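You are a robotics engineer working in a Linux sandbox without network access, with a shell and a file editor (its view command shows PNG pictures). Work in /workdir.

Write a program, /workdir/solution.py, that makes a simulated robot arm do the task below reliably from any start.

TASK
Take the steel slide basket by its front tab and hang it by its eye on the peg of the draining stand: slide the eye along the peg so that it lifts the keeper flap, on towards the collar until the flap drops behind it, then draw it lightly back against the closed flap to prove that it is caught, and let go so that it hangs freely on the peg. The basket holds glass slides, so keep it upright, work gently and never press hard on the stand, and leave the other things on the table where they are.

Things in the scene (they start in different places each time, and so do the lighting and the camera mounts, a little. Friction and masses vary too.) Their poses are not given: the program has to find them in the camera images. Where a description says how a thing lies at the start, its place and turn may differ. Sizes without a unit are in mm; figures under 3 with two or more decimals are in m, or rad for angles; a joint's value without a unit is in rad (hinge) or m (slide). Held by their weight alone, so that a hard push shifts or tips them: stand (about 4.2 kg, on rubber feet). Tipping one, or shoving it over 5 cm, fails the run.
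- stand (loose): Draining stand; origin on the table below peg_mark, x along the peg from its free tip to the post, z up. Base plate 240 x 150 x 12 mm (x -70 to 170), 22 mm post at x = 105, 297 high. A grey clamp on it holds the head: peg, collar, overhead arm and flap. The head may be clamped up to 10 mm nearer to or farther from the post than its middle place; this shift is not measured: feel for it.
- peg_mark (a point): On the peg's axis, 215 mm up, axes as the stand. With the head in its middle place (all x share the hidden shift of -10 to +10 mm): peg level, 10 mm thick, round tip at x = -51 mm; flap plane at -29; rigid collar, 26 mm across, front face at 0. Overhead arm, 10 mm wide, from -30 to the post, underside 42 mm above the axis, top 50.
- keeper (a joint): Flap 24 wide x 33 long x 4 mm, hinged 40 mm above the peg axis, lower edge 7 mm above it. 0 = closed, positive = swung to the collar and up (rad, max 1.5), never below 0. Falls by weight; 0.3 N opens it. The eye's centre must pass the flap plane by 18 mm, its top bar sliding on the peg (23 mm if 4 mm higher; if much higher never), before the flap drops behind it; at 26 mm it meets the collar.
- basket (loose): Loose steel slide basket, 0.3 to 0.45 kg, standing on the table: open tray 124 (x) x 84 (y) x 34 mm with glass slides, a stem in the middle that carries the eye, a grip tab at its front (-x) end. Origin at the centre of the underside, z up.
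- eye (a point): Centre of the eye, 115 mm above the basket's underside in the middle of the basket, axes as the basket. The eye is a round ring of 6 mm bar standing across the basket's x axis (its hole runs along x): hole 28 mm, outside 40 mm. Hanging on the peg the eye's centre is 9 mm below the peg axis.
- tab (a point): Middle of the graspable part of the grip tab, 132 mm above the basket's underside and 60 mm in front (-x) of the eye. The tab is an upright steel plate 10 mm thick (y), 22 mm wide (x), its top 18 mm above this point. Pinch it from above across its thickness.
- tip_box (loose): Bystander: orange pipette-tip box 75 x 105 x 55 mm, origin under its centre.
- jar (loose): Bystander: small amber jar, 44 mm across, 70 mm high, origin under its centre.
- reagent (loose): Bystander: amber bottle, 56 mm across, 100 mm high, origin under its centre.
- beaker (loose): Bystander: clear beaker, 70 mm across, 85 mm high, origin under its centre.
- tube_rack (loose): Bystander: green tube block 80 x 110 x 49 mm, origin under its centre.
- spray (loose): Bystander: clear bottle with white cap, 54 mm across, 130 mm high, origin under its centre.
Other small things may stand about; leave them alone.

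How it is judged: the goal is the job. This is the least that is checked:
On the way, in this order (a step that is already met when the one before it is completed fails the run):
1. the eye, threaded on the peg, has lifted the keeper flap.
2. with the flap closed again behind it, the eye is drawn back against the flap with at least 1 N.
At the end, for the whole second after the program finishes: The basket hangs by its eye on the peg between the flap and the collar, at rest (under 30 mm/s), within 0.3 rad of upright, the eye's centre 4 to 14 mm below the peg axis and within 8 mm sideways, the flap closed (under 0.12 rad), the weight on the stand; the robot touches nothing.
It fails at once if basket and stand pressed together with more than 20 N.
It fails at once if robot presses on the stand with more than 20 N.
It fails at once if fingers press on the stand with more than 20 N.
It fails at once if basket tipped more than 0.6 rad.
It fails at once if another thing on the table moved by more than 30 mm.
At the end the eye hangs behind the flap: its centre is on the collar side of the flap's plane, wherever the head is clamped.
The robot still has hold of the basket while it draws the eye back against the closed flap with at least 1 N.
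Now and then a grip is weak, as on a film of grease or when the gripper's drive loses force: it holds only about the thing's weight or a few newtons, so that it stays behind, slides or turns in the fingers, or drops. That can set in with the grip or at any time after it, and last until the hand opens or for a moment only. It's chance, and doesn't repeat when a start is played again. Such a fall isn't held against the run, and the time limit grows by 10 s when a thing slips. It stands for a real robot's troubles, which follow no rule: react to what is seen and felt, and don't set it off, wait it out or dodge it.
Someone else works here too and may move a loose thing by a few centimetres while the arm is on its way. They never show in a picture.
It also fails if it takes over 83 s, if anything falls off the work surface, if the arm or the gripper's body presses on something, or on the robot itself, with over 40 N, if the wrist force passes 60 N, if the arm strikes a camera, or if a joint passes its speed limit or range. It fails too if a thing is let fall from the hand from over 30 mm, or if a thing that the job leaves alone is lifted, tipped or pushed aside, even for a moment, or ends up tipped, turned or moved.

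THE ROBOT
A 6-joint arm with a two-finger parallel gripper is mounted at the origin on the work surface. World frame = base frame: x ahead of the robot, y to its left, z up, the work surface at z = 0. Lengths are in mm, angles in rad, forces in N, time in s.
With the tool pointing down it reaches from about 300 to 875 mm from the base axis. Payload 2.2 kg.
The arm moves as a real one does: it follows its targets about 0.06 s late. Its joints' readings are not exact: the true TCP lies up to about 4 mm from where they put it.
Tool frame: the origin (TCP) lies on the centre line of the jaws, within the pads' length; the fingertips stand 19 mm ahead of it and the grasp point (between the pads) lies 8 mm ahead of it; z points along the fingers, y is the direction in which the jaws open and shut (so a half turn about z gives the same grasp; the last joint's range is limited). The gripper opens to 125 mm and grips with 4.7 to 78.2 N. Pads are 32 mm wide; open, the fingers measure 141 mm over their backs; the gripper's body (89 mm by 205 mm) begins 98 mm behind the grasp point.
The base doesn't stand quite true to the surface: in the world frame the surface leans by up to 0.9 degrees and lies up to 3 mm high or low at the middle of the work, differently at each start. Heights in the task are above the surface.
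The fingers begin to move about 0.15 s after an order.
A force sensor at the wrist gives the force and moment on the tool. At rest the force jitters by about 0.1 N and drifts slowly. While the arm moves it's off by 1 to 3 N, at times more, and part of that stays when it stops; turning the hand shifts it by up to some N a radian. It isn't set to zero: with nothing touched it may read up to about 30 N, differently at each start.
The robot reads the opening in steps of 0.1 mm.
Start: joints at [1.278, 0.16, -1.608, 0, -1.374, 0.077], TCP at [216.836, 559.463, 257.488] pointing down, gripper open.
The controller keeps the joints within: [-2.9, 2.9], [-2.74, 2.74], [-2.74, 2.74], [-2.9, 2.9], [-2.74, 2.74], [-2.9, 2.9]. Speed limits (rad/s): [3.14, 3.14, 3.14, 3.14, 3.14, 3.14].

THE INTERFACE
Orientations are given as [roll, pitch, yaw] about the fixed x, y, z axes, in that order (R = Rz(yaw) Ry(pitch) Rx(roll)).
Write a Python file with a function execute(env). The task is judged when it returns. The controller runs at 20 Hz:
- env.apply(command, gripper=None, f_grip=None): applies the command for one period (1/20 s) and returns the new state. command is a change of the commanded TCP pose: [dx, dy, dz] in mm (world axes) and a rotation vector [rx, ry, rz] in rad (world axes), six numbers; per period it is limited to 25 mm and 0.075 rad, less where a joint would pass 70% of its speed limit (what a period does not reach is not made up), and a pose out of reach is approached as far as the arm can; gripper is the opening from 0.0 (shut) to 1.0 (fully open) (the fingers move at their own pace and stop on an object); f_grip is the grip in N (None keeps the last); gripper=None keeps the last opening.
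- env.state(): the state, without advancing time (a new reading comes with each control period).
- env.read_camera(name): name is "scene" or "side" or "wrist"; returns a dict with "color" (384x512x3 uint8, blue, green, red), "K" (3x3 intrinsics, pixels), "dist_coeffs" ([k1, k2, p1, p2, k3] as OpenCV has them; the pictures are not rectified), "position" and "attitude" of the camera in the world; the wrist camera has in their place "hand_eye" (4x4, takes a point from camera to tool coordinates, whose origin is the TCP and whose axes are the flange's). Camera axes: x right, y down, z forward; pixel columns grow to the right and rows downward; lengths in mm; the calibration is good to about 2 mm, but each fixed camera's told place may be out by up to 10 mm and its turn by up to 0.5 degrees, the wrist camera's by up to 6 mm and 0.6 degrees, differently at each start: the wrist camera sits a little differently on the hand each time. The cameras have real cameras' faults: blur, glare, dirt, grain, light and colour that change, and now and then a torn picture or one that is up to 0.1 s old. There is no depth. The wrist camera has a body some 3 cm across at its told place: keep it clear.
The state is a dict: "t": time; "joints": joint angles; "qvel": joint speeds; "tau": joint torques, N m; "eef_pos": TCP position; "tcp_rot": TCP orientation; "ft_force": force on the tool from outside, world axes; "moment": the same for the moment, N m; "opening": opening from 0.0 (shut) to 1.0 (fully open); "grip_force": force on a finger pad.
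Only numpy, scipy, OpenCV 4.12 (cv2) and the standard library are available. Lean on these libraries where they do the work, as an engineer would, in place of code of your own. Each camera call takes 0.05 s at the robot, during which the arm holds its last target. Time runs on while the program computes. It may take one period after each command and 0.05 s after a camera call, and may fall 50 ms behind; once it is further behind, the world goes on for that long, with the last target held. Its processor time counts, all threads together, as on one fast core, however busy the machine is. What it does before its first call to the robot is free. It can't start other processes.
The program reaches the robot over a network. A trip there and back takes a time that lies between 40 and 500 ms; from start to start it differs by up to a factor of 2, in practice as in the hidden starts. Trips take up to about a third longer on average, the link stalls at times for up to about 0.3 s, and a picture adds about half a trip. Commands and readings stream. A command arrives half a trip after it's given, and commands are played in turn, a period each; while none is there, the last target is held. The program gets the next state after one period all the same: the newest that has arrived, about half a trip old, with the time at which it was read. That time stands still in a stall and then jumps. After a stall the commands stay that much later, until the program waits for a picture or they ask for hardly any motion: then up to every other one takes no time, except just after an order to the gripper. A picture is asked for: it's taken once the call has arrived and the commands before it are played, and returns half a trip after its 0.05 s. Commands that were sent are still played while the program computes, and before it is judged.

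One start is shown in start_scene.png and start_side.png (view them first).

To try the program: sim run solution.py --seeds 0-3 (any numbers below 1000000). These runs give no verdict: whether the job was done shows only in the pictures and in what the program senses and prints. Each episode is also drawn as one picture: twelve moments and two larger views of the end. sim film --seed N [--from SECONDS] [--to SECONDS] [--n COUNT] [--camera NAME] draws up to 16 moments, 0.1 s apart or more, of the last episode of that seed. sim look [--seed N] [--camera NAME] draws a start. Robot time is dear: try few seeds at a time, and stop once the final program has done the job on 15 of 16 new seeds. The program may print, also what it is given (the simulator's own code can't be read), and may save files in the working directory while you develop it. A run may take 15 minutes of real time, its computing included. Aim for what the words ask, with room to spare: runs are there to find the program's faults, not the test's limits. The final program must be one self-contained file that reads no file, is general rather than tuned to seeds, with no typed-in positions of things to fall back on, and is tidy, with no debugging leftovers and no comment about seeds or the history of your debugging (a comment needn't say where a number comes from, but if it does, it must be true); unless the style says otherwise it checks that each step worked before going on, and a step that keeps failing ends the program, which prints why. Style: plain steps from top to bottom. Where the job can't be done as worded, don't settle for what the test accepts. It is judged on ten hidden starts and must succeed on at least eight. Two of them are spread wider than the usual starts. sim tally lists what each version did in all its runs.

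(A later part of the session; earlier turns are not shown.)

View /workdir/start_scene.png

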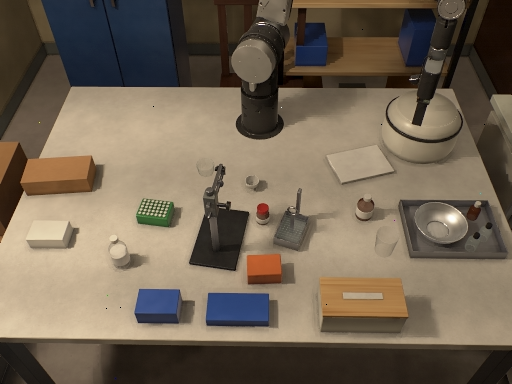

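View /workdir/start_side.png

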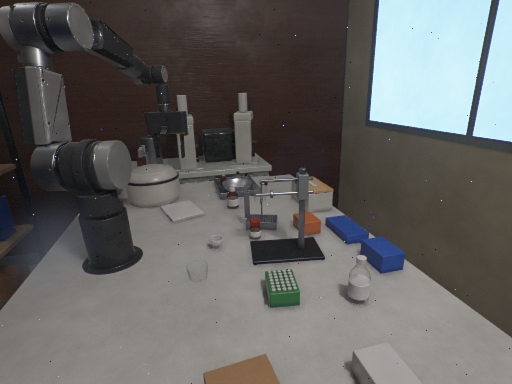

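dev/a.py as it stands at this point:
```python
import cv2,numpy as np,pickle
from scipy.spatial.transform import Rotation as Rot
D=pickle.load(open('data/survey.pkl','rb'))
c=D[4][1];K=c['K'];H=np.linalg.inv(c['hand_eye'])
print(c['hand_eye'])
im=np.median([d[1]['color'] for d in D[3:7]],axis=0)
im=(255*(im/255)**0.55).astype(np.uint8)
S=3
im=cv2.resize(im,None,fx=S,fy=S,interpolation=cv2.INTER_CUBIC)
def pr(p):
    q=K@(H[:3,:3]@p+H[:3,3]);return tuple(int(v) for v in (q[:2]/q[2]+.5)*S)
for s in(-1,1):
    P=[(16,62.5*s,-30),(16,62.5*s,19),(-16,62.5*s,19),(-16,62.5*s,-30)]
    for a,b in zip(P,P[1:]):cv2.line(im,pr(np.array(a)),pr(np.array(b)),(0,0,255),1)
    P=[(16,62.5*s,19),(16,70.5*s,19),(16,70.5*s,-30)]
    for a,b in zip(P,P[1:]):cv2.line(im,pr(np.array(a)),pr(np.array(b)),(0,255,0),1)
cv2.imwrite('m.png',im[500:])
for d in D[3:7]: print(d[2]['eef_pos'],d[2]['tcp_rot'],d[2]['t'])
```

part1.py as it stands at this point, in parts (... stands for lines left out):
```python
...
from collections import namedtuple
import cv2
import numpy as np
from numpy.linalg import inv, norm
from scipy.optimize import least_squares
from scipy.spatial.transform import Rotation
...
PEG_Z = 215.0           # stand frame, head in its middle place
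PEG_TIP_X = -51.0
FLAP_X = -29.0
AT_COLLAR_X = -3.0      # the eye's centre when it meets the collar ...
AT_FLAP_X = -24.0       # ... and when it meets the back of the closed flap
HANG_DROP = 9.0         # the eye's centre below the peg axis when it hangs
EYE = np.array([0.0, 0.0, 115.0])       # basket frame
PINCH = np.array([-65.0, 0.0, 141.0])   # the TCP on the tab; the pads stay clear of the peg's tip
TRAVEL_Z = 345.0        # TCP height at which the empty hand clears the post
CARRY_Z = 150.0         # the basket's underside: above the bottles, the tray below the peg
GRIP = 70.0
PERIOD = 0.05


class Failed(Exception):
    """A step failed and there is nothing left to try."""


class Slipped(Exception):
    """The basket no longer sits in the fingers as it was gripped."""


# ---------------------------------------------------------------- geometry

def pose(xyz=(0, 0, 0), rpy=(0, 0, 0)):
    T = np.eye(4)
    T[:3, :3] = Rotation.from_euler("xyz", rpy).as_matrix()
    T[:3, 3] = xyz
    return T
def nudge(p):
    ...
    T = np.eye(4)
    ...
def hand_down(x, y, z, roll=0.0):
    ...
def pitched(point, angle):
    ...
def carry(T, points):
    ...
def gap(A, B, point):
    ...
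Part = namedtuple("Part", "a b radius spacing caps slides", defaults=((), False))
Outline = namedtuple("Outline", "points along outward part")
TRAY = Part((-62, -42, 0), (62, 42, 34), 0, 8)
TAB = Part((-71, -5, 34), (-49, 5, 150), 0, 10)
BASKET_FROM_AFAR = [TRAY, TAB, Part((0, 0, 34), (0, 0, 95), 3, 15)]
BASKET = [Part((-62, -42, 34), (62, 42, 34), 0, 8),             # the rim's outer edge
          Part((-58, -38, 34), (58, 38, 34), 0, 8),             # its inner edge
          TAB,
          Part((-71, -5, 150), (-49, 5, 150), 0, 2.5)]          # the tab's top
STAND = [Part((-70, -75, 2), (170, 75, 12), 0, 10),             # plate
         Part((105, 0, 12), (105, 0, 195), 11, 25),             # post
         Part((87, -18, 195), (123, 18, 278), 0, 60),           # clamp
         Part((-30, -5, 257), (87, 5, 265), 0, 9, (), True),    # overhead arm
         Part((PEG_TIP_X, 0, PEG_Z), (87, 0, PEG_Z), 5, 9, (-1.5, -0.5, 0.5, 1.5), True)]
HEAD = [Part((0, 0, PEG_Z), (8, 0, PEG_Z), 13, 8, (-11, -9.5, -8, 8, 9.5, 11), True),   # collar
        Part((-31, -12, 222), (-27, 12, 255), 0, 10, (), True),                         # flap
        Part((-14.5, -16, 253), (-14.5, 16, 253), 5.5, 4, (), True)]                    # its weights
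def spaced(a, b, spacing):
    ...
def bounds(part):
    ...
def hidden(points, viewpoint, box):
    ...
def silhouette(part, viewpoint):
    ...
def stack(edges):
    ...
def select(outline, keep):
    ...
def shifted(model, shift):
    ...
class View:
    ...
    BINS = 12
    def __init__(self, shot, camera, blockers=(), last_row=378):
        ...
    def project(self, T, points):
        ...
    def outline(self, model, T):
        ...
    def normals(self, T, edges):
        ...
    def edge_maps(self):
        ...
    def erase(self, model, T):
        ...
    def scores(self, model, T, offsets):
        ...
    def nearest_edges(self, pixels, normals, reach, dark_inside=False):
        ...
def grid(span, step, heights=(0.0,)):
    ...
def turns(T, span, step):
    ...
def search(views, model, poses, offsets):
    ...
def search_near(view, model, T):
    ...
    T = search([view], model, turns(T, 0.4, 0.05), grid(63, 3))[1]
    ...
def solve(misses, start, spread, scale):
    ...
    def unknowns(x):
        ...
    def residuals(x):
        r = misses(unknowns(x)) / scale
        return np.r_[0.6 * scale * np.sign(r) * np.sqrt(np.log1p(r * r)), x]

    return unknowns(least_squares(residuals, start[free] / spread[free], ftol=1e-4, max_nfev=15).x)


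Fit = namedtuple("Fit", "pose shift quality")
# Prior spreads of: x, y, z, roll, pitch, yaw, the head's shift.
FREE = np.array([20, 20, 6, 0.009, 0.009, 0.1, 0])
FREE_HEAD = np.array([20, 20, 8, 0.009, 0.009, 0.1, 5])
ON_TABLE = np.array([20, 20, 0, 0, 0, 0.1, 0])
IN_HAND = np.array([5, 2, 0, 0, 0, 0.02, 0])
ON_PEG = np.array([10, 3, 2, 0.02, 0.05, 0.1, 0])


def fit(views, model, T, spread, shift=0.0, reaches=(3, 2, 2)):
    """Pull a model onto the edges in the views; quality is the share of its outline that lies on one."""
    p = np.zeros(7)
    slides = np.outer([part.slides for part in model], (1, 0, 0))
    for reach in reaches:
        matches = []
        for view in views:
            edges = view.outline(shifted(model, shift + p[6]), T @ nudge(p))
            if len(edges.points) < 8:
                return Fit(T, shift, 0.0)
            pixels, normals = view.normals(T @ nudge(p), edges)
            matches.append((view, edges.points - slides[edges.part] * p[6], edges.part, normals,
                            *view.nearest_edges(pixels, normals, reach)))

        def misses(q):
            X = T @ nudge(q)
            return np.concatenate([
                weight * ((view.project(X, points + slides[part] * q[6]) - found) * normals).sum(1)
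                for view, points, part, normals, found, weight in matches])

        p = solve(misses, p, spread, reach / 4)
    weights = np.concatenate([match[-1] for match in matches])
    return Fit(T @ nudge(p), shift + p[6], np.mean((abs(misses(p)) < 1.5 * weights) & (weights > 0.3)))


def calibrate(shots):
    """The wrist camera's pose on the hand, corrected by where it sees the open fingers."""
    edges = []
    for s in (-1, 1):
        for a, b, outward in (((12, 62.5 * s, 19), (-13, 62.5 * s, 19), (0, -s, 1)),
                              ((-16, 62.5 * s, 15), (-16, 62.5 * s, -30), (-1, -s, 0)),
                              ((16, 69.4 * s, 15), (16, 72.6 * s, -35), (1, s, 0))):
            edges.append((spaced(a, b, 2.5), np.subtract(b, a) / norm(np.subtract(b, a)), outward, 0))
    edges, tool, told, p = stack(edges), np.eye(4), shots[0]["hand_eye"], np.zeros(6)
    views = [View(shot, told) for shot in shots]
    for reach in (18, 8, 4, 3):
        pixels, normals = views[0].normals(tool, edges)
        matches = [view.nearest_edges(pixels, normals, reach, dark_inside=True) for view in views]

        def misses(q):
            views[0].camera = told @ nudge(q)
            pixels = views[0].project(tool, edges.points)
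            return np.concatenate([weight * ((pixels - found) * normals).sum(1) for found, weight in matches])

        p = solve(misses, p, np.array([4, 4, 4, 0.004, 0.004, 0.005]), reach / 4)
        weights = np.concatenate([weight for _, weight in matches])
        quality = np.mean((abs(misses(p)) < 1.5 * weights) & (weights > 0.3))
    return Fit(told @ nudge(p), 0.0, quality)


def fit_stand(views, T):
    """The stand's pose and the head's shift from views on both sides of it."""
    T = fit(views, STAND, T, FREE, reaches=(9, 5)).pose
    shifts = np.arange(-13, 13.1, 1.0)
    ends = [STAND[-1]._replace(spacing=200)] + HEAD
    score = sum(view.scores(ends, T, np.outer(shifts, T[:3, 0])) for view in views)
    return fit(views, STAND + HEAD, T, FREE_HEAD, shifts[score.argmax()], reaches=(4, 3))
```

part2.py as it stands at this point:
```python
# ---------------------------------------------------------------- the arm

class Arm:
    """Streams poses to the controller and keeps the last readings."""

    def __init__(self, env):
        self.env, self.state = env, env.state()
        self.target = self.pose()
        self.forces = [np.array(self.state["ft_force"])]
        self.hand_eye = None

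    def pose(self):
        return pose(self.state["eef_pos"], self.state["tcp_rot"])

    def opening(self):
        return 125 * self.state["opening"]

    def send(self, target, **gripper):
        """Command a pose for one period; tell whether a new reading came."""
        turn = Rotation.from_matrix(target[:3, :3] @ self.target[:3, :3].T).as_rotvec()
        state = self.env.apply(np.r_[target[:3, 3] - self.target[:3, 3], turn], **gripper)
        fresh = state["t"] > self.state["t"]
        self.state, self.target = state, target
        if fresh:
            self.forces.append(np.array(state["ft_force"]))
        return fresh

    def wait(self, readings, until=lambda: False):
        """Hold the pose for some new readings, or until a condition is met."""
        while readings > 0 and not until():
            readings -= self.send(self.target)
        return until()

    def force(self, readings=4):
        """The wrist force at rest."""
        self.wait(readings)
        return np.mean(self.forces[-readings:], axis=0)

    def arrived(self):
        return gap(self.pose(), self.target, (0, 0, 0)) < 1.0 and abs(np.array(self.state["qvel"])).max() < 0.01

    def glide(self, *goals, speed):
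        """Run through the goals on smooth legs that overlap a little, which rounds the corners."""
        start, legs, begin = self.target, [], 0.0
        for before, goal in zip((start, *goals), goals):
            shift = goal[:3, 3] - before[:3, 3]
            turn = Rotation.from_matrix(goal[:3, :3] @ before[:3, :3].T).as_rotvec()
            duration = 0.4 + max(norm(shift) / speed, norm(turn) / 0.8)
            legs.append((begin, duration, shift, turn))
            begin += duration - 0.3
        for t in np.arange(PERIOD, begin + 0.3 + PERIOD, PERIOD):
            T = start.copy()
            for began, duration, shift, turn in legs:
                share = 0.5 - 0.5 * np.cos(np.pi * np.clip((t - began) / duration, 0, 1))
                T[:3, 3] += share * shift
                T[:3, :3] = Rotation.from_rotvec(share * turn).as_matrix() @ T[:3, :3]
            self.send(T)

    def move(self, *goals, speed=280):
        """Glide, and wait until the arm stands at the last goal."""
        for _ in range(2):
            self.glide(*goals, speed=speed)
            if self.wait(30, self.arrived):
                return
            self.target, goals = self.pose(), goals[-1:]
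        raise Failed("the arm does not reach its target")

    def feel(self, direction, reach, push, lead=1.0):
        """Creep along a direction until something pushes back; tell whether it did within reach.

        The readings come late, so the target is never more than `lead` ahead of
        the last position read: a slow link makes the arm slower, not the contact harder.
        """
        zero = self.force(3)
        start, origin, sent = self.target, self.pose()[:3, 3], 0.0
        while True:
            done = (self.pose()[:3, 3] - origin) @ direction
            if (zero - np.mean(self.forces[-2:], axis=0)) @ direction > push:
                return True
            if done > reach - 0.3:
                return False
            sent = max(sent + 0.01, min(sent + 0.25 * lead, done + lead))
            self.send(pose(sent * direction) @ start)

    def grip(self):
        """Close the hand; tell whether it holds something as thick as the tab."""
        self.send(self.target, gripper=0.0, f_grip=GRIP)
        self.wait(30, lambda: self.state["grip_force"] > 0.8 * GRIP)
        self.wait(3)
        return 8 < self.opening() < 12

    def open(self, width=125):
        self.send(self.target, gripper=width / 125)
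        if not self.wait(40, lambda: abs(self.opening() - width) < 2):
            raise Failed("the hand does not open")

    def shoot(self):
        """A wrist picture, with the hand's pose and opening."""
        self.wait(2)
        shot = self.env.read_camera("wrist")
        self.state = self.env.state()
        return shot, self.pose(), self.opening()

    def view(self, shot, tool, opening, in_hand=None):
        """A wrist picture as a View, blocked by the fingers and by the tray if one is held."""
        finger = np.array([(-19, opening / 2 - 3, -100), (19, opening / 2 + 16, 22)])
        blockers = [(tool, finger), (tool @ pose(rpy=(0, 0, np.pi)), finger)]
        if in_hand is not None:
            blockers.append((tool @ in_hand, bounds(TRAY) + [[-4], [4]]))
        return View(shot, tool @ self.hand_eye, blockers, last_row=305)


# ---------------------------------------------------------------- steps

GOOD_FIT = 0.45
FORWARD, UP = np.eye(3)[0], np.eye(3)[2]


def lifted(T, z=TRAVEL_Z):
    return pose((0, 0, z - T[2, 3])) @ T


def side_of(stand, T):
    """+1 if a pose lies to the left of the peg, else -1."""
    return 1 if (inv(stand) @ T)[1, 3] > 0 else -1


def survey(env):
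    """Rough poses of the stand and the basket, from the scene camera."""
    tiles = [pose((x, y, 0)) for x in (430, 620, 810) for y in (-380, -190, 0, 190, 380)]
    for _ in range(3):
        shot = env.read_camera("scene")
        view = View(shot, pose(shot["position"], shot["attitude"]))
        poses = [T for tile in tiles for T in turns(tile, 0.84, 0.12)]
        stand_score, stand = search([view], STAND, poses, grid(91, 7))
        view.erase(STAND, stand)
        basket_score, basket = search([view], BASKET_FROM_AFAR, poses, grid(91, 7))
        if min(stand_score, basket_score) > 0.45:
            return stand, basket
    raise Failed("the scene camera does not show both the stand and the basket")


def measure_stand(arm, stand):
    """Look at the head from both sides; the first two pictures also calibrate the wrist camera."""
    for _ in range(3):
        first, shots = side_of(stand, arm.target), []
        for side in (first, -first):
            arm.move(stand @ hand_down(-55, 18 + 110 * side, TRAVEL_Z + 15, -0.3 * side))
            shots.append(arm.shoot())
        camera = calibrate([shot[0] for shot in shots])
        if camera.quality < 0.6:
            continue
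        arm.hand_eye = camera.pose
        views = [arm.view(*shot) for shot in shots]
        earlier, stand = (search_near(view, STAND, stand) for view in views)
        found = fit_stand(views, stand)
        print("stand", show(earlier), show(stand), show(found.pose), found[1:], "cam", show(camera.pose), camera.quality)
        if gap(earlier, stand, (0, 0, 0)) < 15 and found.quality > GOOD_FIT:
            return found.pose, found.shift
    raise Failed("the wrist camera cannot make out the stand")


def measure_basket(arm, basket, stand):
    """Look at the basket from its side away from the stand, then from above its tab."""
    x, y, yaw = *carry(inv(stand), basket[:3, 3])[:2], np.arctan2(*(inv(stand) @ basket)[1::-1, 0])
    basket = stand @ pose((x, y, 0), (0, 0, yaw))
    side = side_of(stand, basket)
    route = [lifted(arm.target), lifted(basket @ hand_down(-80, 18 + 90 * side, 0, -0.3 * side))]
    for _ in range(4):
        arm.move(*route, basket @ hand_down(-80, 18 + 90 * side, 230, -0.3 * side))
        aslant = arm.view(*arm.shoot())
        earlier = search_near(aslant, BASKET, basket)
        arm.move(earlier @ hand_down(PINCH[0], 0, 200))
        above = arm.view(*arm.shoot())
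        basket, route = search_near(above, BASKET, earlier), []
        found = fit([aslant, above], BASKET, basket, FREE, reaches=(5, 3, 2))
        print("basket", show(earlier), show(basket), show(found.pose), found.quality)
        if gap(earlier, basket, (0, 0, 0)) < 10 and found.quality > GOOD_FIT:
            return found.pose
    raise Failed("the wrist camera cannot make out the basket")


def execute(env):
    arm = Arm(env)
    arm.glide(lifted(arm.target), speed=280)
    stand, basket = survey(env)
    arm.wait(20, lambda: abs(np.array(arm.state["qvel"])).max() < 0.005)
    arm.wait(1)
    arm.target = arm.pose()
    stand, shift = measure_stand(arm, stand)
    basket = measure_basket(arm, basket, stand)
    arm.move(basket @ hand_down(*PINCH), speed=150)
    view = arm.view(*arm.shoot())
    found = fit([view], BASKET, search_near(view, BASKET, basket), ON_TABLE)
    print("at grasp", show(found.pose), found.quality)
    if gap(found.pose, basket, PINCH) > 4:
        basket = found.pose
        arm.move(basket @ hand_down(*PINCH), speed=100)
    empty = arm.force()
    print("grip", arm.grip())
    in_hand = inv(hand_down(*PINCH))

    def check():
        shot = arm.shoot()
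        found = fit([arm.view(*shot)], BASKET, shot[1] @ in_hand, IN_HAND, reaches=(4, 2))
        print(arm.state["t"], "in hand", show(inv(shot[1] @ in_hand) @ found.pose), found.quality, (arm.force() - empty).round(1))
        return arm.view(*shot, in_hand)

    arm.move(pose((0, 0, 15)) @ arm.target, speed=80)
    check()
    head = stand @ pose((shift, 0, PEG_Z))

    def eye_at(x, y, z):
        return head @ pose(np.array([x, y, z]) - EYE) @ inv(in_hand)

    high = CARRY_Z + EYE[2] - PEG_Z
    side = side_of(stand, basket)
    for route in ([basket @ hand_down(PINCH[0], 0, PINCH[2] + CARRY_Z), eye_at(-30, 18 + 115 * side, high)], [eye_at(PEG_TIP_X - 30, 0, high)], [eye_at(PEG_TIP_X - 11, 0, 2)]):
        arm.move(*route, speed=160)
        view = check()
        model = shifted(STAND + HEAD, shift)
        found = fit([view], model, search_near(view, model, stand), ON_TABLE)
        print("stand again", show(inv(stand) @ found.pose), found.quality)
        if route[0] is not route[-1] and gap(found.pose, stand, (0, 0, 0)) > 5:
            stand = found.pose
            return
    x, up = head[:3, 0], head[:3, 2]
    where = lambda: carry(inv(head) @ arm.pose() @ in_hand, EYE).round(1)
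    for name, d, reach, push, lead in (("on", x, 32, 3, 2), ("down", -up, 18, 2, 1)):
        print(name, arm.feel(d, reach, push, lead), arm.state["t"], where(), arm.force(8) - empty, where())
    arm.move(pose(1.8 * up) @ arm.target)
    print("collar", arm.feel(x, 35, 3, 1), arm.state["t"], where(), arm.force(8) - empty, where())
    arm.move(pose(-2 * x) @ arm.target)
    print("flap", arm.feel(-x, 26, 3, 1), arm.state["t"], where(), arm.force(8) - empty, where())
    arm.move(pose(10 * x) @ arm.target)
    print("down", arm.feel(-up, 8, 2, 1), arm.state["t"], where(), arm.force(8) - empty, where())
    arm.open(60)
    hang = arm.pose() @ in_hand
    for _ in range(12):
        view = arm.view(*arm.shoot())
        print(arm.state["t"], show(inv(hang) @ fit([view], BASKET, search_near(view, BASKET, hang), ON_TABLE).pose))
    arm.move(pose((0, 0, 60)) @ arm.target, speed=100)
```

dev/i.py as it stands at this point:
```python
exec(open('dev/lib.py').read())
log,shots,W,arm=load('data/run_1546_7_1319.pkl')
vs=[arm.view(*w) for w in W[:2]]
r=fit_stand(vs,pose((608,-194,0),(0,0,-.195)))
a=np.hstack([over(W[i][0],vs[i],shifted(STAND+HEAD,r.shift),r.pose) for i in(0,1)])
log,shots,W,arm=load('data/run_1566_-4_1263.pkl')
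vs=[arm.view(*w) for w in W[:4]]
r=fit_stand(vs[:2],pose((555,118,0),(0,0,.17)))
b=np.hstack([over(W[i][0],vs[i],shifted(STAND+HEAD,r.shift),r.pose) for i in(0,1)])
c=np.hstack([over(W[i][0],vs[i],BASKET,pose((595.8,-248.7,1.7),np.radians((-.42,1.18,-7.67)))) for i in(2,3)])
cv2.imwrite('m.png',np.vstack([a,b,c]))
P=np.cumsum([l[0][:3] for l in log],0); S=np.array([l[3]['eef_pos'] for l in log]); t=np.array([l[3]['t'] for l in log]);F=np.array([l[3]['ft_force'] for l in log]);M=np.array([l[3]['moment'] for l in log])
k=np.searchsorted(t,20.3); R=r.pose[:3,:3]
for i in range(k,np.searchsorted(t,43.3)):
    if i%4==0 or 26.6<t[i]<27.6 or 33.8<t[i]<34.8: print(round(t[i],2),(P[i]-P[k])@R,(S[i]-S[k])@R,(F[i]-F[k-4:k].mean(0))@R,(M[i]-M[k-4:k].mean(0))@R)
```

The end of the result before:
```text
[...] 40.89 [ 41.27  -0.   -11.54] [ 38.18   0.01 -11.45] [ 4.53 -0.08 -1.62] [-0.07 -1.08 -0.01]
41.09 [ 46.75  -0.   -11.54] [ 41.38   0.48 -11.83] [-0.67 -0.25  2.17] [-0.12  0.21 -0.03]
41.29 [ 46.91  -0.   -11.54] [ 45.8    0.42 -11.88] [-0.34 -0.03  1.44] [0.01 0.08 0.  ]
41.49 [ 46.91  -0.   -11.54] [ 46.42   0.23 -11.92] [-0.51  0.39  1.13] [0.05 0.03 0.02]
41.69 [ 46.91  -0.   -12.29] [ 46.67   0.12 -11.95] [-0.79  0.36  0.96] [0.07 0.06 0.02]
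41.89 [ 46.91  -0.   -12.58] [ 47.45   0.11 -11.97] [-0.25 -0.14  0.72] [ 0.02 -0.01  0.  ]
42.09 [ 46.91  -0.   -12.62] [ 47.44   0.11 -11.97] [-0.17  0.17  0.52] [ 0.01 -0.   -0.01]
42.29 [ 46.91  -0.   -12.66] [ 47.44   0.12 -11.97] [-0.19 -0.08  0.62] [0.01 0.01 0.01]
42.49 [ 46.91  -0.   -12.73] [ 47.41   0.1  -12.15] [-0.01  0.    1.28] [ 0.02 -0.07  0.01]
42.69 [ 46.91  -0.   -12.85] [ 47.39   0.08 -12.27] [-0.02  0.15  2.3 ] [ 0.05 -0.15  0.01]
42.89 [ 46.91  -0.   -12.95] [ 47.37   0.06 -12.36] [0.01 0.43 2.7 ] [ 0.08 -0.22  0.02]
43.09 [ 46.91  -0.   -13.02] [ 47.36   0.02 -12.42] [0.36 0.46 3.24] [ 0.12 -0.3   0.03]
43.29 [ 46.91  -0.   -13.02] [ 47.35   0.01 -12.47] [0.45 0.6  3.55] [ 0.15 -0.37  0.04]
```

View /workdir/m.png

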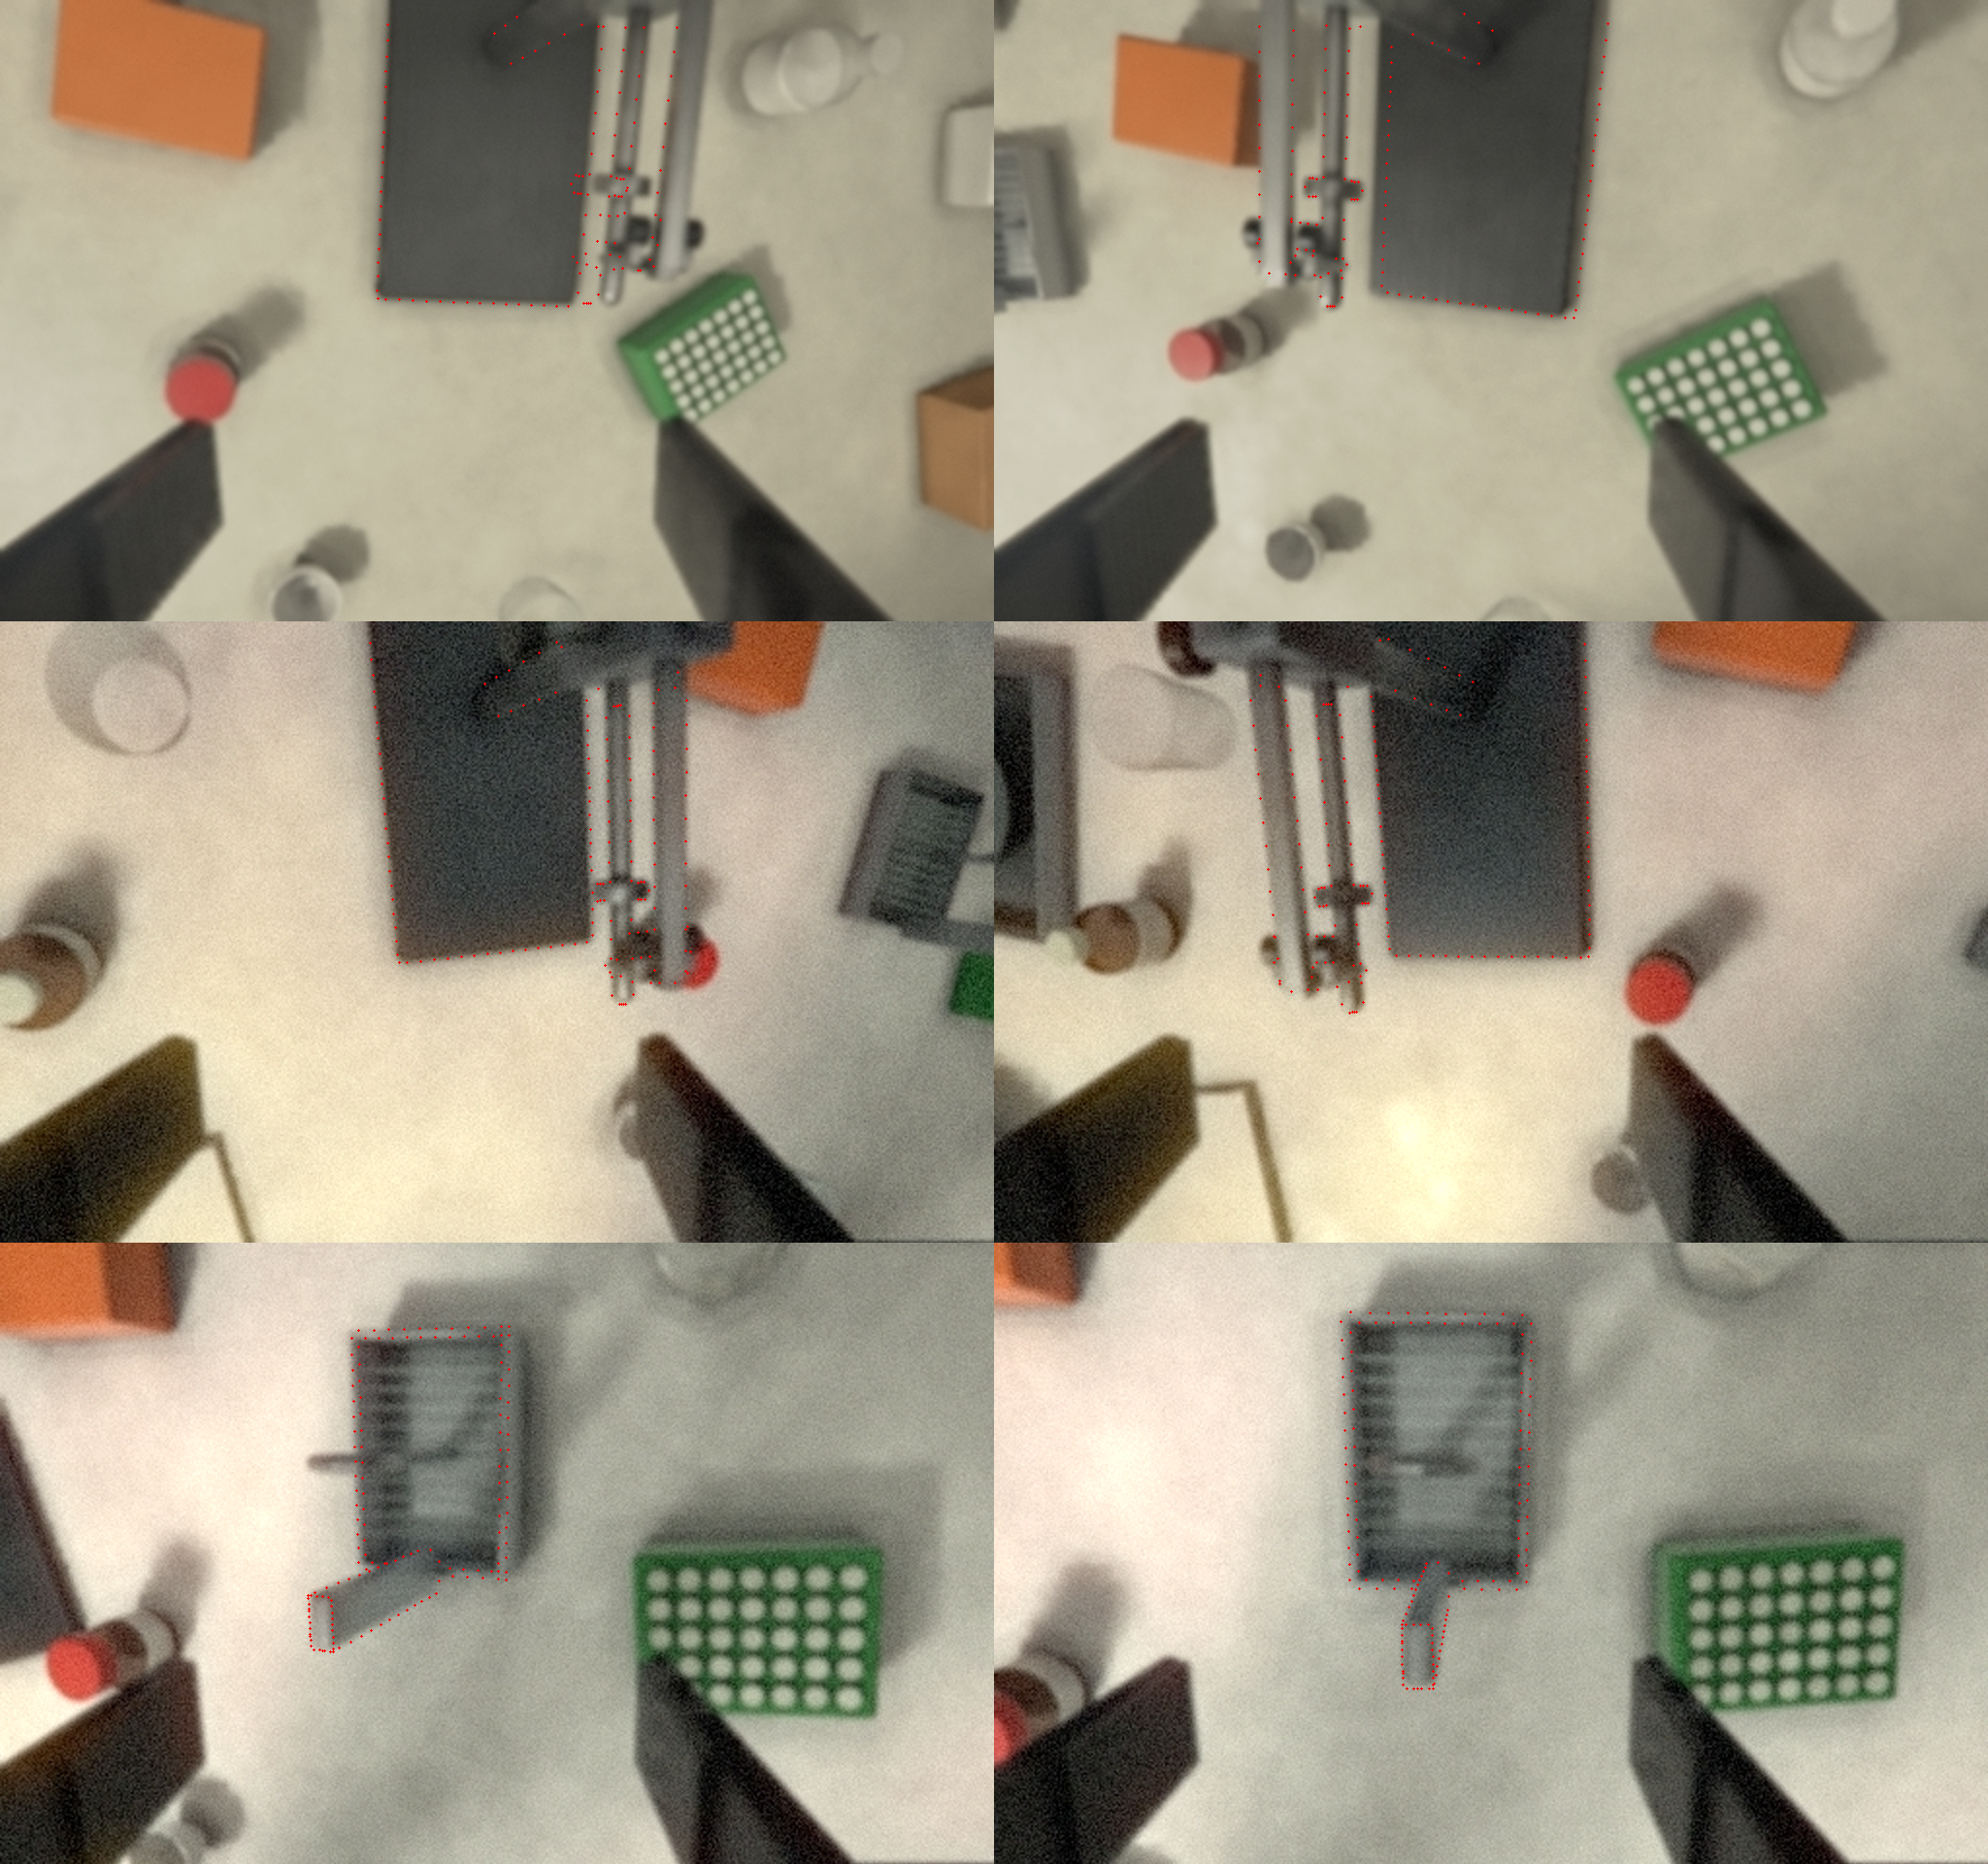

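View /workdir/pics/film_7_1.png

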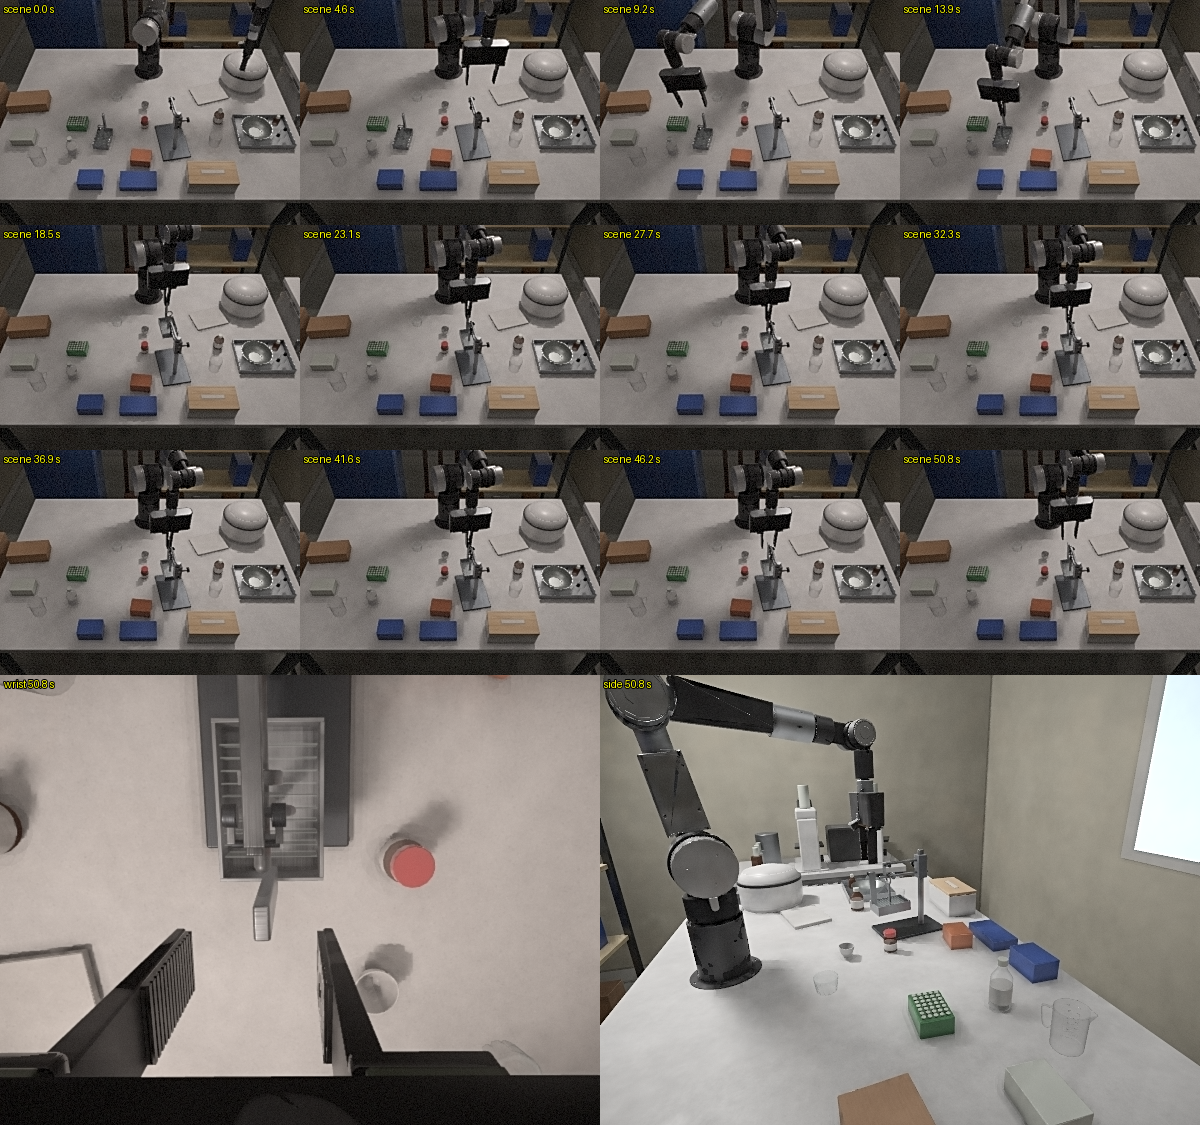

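```bash
cd /workdir; python3 - <<'E'
s=open('part1.py').read()
s=s[:s.index('def fit_stand(')].rstrip()+'\n\n\n'
s=s.replace('''    weights = np.concatenate([match[-1] for match in matches])
    return Fit(T @ nudge(p), shift + p[6], np.mean((abs(misses(p)) < 1.5 * weights) & (weights > 0.3)))
''','''    weights = [match[-1] for match in matches]
    return Fit(T @ nudge(p), shift + p[6], min(map(share_on_edges, misses(p), weights)))
''')
s=s.replace('''            return np.concatenate([
                weight * ((view.project(X, points + slides[part] * q[6]) - found) * normals).sum(1)
                for view, points, part, normals, found, weight in matches])
''','''            return [weight * ((view.project(X, points + slides[part] * q[6]) - found) * normals).sum(1)
                    for view, points, part, normals, found, weight in matches]
''')
s=s.replace("r = misses(unknowns(x)) / scale","r = np.concatenate(misses(unknowns(x))) / scale")
s=s.replace('''return np.concatenate([weight * ((pixels - found) * normals).sum(1) for found, weight in matches])''','''return [weight * ((pixels - found) * normals).sum(1) for found, weight in matches]''')
s=s.replace('''        weights = np.concatenate([weight for _, weight in matches])
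        quality = np.mean((abs(misses(p)) < 1.5 * weights) & (weights > 0.3))
    return Fit(told @ nudge(p), 0.0, quality)''','''    weights = [weight for _, weight in matches]
    return Fit(told @ nudge(p), 0.0, min(map(share_on_edges, misses(p), weights)))''')
s=s.replace('''Fit = namedtuple(''','''def share_on_edges(weighted_misses, weights):
    return np.mean((abs(weighted_misses) < 1.5 * weights) & (weights > 0.3))


Fit = namedtuple(''')
s=s.replace("quality is the share of its outline that lies on one.","quality is the share on an edge in the worst view.")
s=s.replace("IN_HAND = np.array([5, 2, 0, 0, 0, 0.02, 0])\nON_PEG = np.array([10, 3, 2, 0.02, 0.05, 0.1, 0])\n","")
s=s.replace("GRIP = 70.0\n","HANG_PITCH = -0.055     # the tab's weight tilts the hanging basket this much\nGRIP = 70.0\n")
s+='''def fit_stand(views, T):
    """The stand's pose and the head's shift from views on both sides of it."""
    rolls = [X @ pose(rpy=(roll, 0, 0)) for X in turns(T, 0.025, 0.025) for roll in (-0.012, 0, 0.012)]
    T = search(views, STAND, rolls, grid(12, 2, np.arange(-12, 12.1, 2) - T[2, 3]))[1]
    T = fit(views, STAND, T, FREE, reaches=(4, 3)).pose
    shifts = np.arange(-14, 14.1, 1.0)
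    ends = [STAND[-1]._replace(spacing=200)] + HEAD
    score = sum(view.scores(ends, T, np.outer(shifts, T[:3, 0])) for view in views)
    return fit(views, STAND + HEAD, T, FREE_HEAD, shifts[score.argmax()], reaches=(3, 3))


def fit_basket(views, T):
    """The basket's pose from a slanting view and one from above."""
    T = search(views, BASKET, turns(T, 0.03, 0.015), grid(5, 1, np.arange(-9, 9.1, 1.5)))[1]
    return fit(views, BASKET, T, FREE)


'''
open('part1.py','w').write(s)

s=open('part2.py').read()
a=s.index('    def feel(');b=s.index('    def open(')
s=s[:a]+'''    def feel(self, direction, reach, push, clear=0.0, hold=0):
        """Creep along a direction until something pushes back; return how far that was, or None.

        The readings come late, so the target is kept close to the last position read:
        a slow link makes the arm slower, not the contact harder.  It may lead by more
        over the first `clear` mm, where no contact is expected.  After `hold` readings
        in contact the arm eases off again.
        """
        zero = self.force(3)
        start, origin, sent = self.target, self.pose()[:3, 3], 0.0
        for _ in range(int(60 + 25 * reach)):
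            done = (self.pose()[:3, 3] - origin) @ direction
            if (zero - np.mean(self.forces[-2:], axis=0)) @ direction > push:
                self.wait(hold)
                self.send(pose((done - 1.2) * direction) @ start)
                self.wait(20, lambda: (zero - self.forces[-1]) @ direction < 0.4 * push)
                return done
            if done > reach:
                break
            lead = 2.0 if sent < clear else 1.1
            sent = max(sent + 0.015, min(sent + 0.25 * lead, done + lead))
            self.send(pose(sent * direction) @ start)
        return None

    def holding(self):
        """Whether the fingers press firmly on something as thick as the tab."""
        return 8 < self.opening() < 12 and self.state["grip_force"] > 0.6 * GRIP

    def grip(self):
        self.send(self.target, gripper=0.0, f_grip=GRIP)
        self.wait(30, self.holding)
        self.wait(3)
        return self.holding()

'''+s[b:]
s=s.replace('''        self.send(self.target, gripper=width / 125)
''','''        self.send(self.target, gripper=width / 125, f_grip=GRIP)
''')
s=s.replace('''    def view(self, shot, tool, opening, in_hand=None):
        """A wrist picture as a View, blocked by the fingers and by the tray if one is held."""
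''','''    def view(self, shot, tool, opening):
        """A wrist picture as a View, blocked by the fingers."""
''').replace('''        if in_hand is not None:
            blockers.append((tool @ in_hand, bounds(TRAY) + [[-4], [4]]))
''','')
s=s[:s.index('# ---------------------------------------------------------------- steps')]
s=s.rstrip()+'''

    def look(self):
        return self.view(*self.shoot())


# ---------------------------------------------------------------- steps

IN_HAND = inv(hand_down(*PINCH))        # the basket in the tool frame
PAD_CENTRE = (-60, 0, 136)              # a slipping basket turns about this point
EYE_TOP = EYE + (0, 0, 14)              # where the eye rests on the peg
Stand = namedtuple("Stand", "pose shift")


def lifted(T, z=TRAVEL_Z):
    return pose((0, 0, z - T[2, 3])) @ T


def side_of(frame, T):
    """+1 if a pose lies to the left of a frame's x axis, else -1."""
    return 1 if (inv(frame) @ T)[1, 3] > 0 else -1


def peg_frame(stand):
    """On the peg's axis at the collar's front face."""
    return stand.pose @ pose((stand.shift, 0, PEG_Z))


def eye_at(stand, x, y, z):
    """The hand's pose that puts the eye at a point of the peg frame."""
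    return peg_frame(stand) @ pose((x, y, z) - EYE) @ inv(IN_HAND)


def eye_place(stand, basket):
    """Where the eye of a basket is in the peg frame."""
    return carry(inv(peg_frame(stand)) @ basket, EYE)


def survey(env):
    """Rough poses of the stand and the basket, from the scene camera."""
    tiles = [pose((x, y, 0)) for x in (430, 620, 810) for y in (-380, -190, 0, 190, 380)]
    poses = [T for tile in tiles for T in turns(tile, 0.84, 0.12)]
    for _ in range(3):
        shot = env.read_camera("scene")
        view = View(shot, pose(shot["position"], shot["attitude"]))
        stand_score, stand = search([view], STAND, poses, grid(91, 7))
        view.erase(STAND, stand)
        basket_score, basket = search([view], BASKET_FROM_AFAR, poses, grid(91, 7))
        print("survey", stand_score, show(stand), basket_score, show(basket))  #DBG
        if min(stand_score, basket_score) > 0.45:
            return stand, basket
    raise Failed("the scene camera does not show both the stand and the basket")


def measure_stand(arm, rough):
    """Look at the head from both sides; the same pictures calibrate the wrist camera."""
    for _ in range(3):
        first, shots = side_of(rough, arm.target), []
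        for side in (first, -first):
            arm.move(rough @ hand_down(-55, 18 + 110 * side, TRAVEL_Z + 15, -0.3 * side))
            shots.append(arm.shoot())
        camera = calibrate([shot[0] for shot in shots])
        arm.hand_eye = camera.pose
        views = [arm.view(*shot) for shot in shots]
        rough = search_near(views[1], STAND, rough)
        found = fit_stand(views, rough)
        print(arm.state["t"], "stand", show(rough), show(found.pose), np.round(found[1:], 2), "cam", show(camera.pose), camera.quality)  #DBG
        if camera.quality > 0.5 and found.quality > 0.6:
            return Stand(found.pose, found.shift)
    raise Failed("the wrist camera cannot make out the stand")


def measure_basket(arm, stand, rough):
    """Look at the basket from its side away from the stand, then from above its tab."""
    local = inv(stand.pose) @ rough
    basket = stand.pose @ pose((*local[:2, 3], 0), (0, 0, np.arctan2(local[1, 0], local[0, 0])))
    side = side_of(stand.pose, basket)
    aside = hand_down(-80, 18 + 90 * side, 230, -0.3 * side)
    route = [lifted(basket @ aside)] if arm.target[2, 3] > 300 else []
    for _ in range(4):
        arm.move(*route, basket @ aside)
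        slanting = arm.look()
        earlier = search_near(slanting, BASKET, basket)
        arm.move(earlier @ hand_down(PINCH[0], 0, 200))
        above = arm.look()
        basket, route = search_near(above, BASKET, earlier), []
        found = fit_basket([slanting, above], basket)
        print(arm.state["t"], "basket", show(earlier), show(basket), show(found.pose), found.quality)  #DBG
        if gap(earlier, basket, PINCH) < 10 and found.quality > 0.45:
            return found.pose
    raise Failed("the wrist camera cannot make out the basket")


def turn_in_hand(arm, view):
    """How far the basket has turned between the pads."""
    angles = np.arange(-0.1, 0.63, 0.015)
    scores = [view.scores(BASKET, arm.pose() @ IN_HAND @ pitched(PAD_CENTRE, a), grid(1, 1)).max() for a in angles]
    print(arm.state["t"], "turn", round(angles[np.argmax(scores)], 3), max(scores), arm.opening(), arm.state["grip_force"])  #DBG
    return angles[np.argmax(scores)]


def sits_well(arm, view):
    return arm.holding() and abs(turn_in_hand(arm, view)) < 0.07


def pick_up(arm, basket):
    """Pinch the tab and lift the basket a little; tell whether it came along."""
    arm.move(basket @ hand_down(*PINCH), speed=150)
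    view = arm.look()
    again = fit([view], BASKET, search_near(view, BASKET, basket), ON_TABLE)
    print(arm.state["t"], "at grasp", show(inv(basket) @ again.pose), again.quality)  #DBG
    if gap(again.pose, basket, PINCH) < 6:
        empty = arm.force(3)
        if arm.grip():
            arm.move(pose((0, 0, 12)) @ arm.target, speed=60)
            weight = (empty - arm.force(3))[2]
            print("weight", weight)  #DBG
            if sits_well(arm, arm.look()) and weight > 1.2:
                return True
            arm.send(arm.target, f_grip=10)
            arm.glide(basket @ hand_down(*PINCH), speed=20)
        arm.open()
    arm.move(basket @ hand_down(PINCH[0], 0, 230))
    return False


def stand_now(arm, view, stand):
    """The stand as a picture with the basket in hand shows it; the same object unless it was moved."""
    view.blockers.append((arm.pose() @ IN_HAND, bounds(TRAY) + [[-4], [4]]))
    model = shifted(STAND + HEAD, stand.shift)
    elsewhere = search_near(view, model, stand.pose)
    here_score = view.scores(model, stand.pose, grid(4, 1)).max()
    there_score = view.scores(model, elsewhere, grid(0, 1)).max()
    found = fit([view], model, elsewhere, ON_TABLE)
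    print("stand again", show(inv(stand.pose) @ found.pose), found.quality, here_score, there_score)  #DBG
    if there_score > 1.2 * here_score and gap(found.pose, stand.pose, (PEG_TIP_X, 0, PEG_Z)) > 5:
        return Stand(found.pose, stand.shift)
    return stand


def bring_to_peg(arm, stand):
    """Carry the eye to just in front of the peg's tip; return the stand and whether the grip has held."""
    high = CARRY_Z + EYE[2] - PEG_Z
    side = side_of(stand.pose, arm.target)
    route = [pose((0, 0, CARRY_Z - 12)) @ arm.target]
    for _ in range(4):
        # Beside the head, where most of the stand is in sight.
        arm.move(*route, eye_at(stand, -30, 18 + 115 * side, high), speed=160)
        view = arm.look()
        if not sits_well(arm, view):
            return stand, False
        before, stand, route = stand, stand_now(arm, view, stand), []
        if stand is not before:
            continue
        # In front of the peg, coming down as late as possible: tall things may stand there.
        for x, z in ((PEG_TIP_X - 30, high), (PEG_TIP_X - 11, 2)):
            arm.move(eye_at(stand, x, 0, z), speed=120)
            view = arm.look()
            if not sits_well(arm, view):
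                return stand, False
            if stand_now(arm, view, stand) is not stand:
                route = [eye_at(stand, PEG_TIP_X - 60, 0, high)]
                break
        else:
            return stand, True
    raise Failed("the stand does not stay in one place")


def thread(arm, stand):
    """Slide the eye over the peg's tip as far as the flap; tell whether it went on."""
    forward, start = stand.pose[:3, 0], arm.target
    reach = FLAP_X - 1 - eye_place(stand, arm.pose() @ IN_HAND)[0]
    blocked = arm.feel(forward, reach, 2.5, clear=reach)
    # With the peg through the eye the basket can only turn a little in the fingers.
    if blocked is None and turn_in_hand(arm, arm.look()) < 0.28:
        return True
    arm.glide(start, speed=30)
    return False


def put_down(arm, stand, spot):
    """Take a basket that has slipped back to its spot and let it go; tell whether it was still in hand."""
    x, y, _ = eye_place(stand, arm.target @ IN_HAND)
    if arm.opening() > 8:
        high, side = CARRY_Z + EYE[2] - PEG_Z, side_of(stand.pose, spot)
        route = [eye_at(stand, PEG_TIP_X - 30, 0, high), eye_at(stand, x, 130 * side, high)] if abs(y) < 50 else []
        arm.move(*route, spot @ hand_down(PINCH[0], 0, PINCH[2] + CARRY_Z), speed=130)
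    if arm.opening() <= 8:
        arm.open()
        arm.move(lifted(arm.target))
        return False
    # The tray's far edge hangs lowest: touch down with it, then roll the basket flat about it.
    edge = (62, 0, 0)
    angle = turn_in_hand(arm, arm.look())
    touchdown = carry(spot @ pitched(edge, angle), PINCH)
    arm.move(pose(touchdown + (0, 0, 20) - arm.target[:3, 3]) @ arm.target, speed=100)
    arm.feel(-spot[:3, 2], 28, 1.5, clear=28)
    angle, hand = turn_in_hand(arm, arm.look()), arm.target
    tilted = hand @ IN_HAND @ pitched(PAD_CENTRE, angle)
    path = [carry(tilted @ pitched(edge, -share * angle), PAD_CENTRE) for share in (0, 1 / 3, 2 / 3, 1)]
    arm.send(hand, f_grip=10)
    arm.glide(*(pose(point - path[0]) @ hand for point in path[1:]), speed=50)
    arm.open()
    arm.move(lifted(arm.target, 240))
    return True


def catch(arm, stand):
    """Slide the eye to the collar and draw it back against the flap; tell whether it is caught."""
    forward, up = stand.pose[:3, 0], stand.pose[:3, 2]

    def eye():
        place = eye_place(stand, arm.pose() @ IN_HAND)
        print(arm.state["t"], "eye", place)  #DBG
        return place

    # Down until the eye's top bar meets the peg; easing off leaves it skimming the peg.
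    gap_to_peg = eye()[2] + HANG_DROP
    if arm.feel(-up, gap_to_peg + 7, 1.5, clear=gap_to_peg - 3) is None or not arm.holding():
        return False
    # On under the flap, to the collar.
    to_collar = AT_COLLAR_X - eye()[0]
    went = arm.feel(forward, to_collar + 8, 2.5, clear=to_collar - 3)
    if went is None or went < to_collar - 8 or not arm.holding():
        return False
    # Back against the flap, which must have dropped behind the eye.
    at_collar = eye()[0]
    play = AT_COLLAR_X - AT_FLAP_X
    went = arm.feel(-forward, play + 4, 3.0, clear=play - 4, hold=5)
    if went is None or went < play - 6 or not arm.holding():
        return False
    # To the middle between the two.
    arm.move(pose((at_collar - play / 2 - eye()[0]) * forward) @ arm.target, speed=20)
    return True


def let_go(arm, stand):
    """Rest the eye on the peg and open the hand; return the basket's pose once it hangs still."""
    x, _, z = eye_place(stand, arm.pose() @ IN_HAND)
    arm.feel(-stand.pose[:3, 2], max(z + HANG_DROP, 0) + 3, 2.0)
    arm.open(70)
    hanging = peg_frame(stand) @ pose((x, 0, -HANG_DROP) - EYE) @ pitched(EYE_TOP, HANG_PITCH)
    along_peg = np.concatenate([grid(3, 1) + dx * stand.pose[:3, 0] for dx in np.arange(-28, 29, 7)])
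    before = None
    for _ in range(8):
        arm.wait(10)
        view = arm.look()
        view.blockers += [(stand.pose, bounds(part)) for part in shifted(STAND + HEAD, stand.shift)[2:]]
        found = fit([view], BASKET, search([view], BASKET, turns(hanging, 0.2, 0.025), along_peg)[1], ON_TABLE)
        print(arm.state["t"], "hanging", eye_place(stand, found.pose), show(inv(hanging) @ found.pose), found.quality)  #DBG
        if found.quality > 0.4 and before is not None and gap(before, found.pose, (0, 0, 0)) < 2:
            return found.pose
        before = found.pose
    raise Failed("the basket is not seen hanging still on the peg")


def hang_basket(env):
    arm = Arm(env)

    # 1. Rise to travel height and find both things roughly.
    arm.glide(lifted(arm.target), speed=280)
    rough_stand, basket = survey(env)
    arm.wait(20, arm.still)
    arm.target = arm.pose()

    # 2. Measure the stand from close by.
    stand = measure_stand(arm, rough_stand)

    # 3. Pick the basket up, bring it over and thread its eye; after a slip put it down and start again.
    for _ in range(5):
        basket = measure_basket(arm, stand, basket)
        if not pick_up(arm, basket):
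            print("No good grip on the tab: trying again.")
            continue
        stand, held = bring_to_peg(arm, stand)
        if held and thread(arm, stand):
            break
        print("The basket slipped or missed the peg: gripping it anew.")
        if not put_down(arm, stand, basket):
            basket = survey(env)[1]
    else:
        raise Failed("the eye does not get onto the peg")

    # 4. Past the flap, back against it, and let go; if that fails, grip the hanging basket anew.
    for _ in range(3):
        caught = catch(arm, stand)
        basket = let_go(arm, stand)
        if caught and eye_place(stand, basket)[0] > FLAP_X:
            break
        print("The eye is not proven caught: gripping the basket anew.")
        arm.move(basket @ hand_down(*PINCH), speed=50)
        arm.grip()
        arm.move(eye_at(stand, eye_place(stand, basket)[0], 0, 3 - HANG_DROP), speed=20)
    else:
        raise Failed("the flap does not catch the eye")

    # 5. Take the hand away.
    arm.move(lifted(arm.target), speed=120)


def execute(env):
    try:
        hang_basket(env)
        print("The basket hangs on the peg behind the flap.")
    except Failed as reason:
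        print(f"Stopped: {reason}.")
'''
s=s.replace('''    def arrived(self):
        return gap(self.pose(), self.target, (0, 0, 0)) < 1.0 and abs(np.array(self.state["qvel"])).max() < 0.01
''','''    def still(self):
        return abs(np.array(self.state["qvel"])).max() < 0.01

    def arrived(self):
        return self.still() and gap(self.pose(), self.target, (0, 0, 0)) < 1.2
''')
open('part2.py','w').write(s)
s=open('part1.py').read()
s=s.replace('''class Slipped(Exception):
    """The basket no longer sits in the fingers as it was gripped."""


''','')
open('part1.py','w').write(s)
E
cat > dev/j.py <<'E'
exec(open('dev/lib.py').read())
for f,T,B in (('data/run_1546_7_1319.pkl',pose((608,-194,0),(0,0,-.195)),pose((638,208,0),(0,0,-.07))),('data/run_1566_-4_1263.pkl',pose((555,118,0),(0,0,.17)),pose((597,-250,5),(0,0,-.14)))):
    log,shots,W,arm=load(f)
    vs=[arm.view(*w) for w in W[:4]]; t=time.process_time()
    r=fit_stand(vs[:2],T);print(show(r.pose),r[1:],time.process_time()-t)
    b=fit_basket(vs[2:],search_near(vs[3],BASKET,B));print(show(b.pose),b.quality)
E
OMP_NUM_THREADS=1 python3 dev/j.py
```

```text
[ 608.4  -196.8     5.4     0.3     0.43  -11.57] (np.float64(8.338687140629247), np.float64(0.7862068965517242)) 0.15834420699999996
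[641.1  209.9    6.1    0.42   0.21  -4.81] 0.6834532374100719
[556.2  115.6    3.4   -0.34   1.01   9.7 ] (np.float64(-9.908965150166795), np.float64(0.7861635220125787)) 0.11996398799999997
[ 596.4  -248.5     1.4    -0.27    0.69   -7.91] 0.6209150326797386
```

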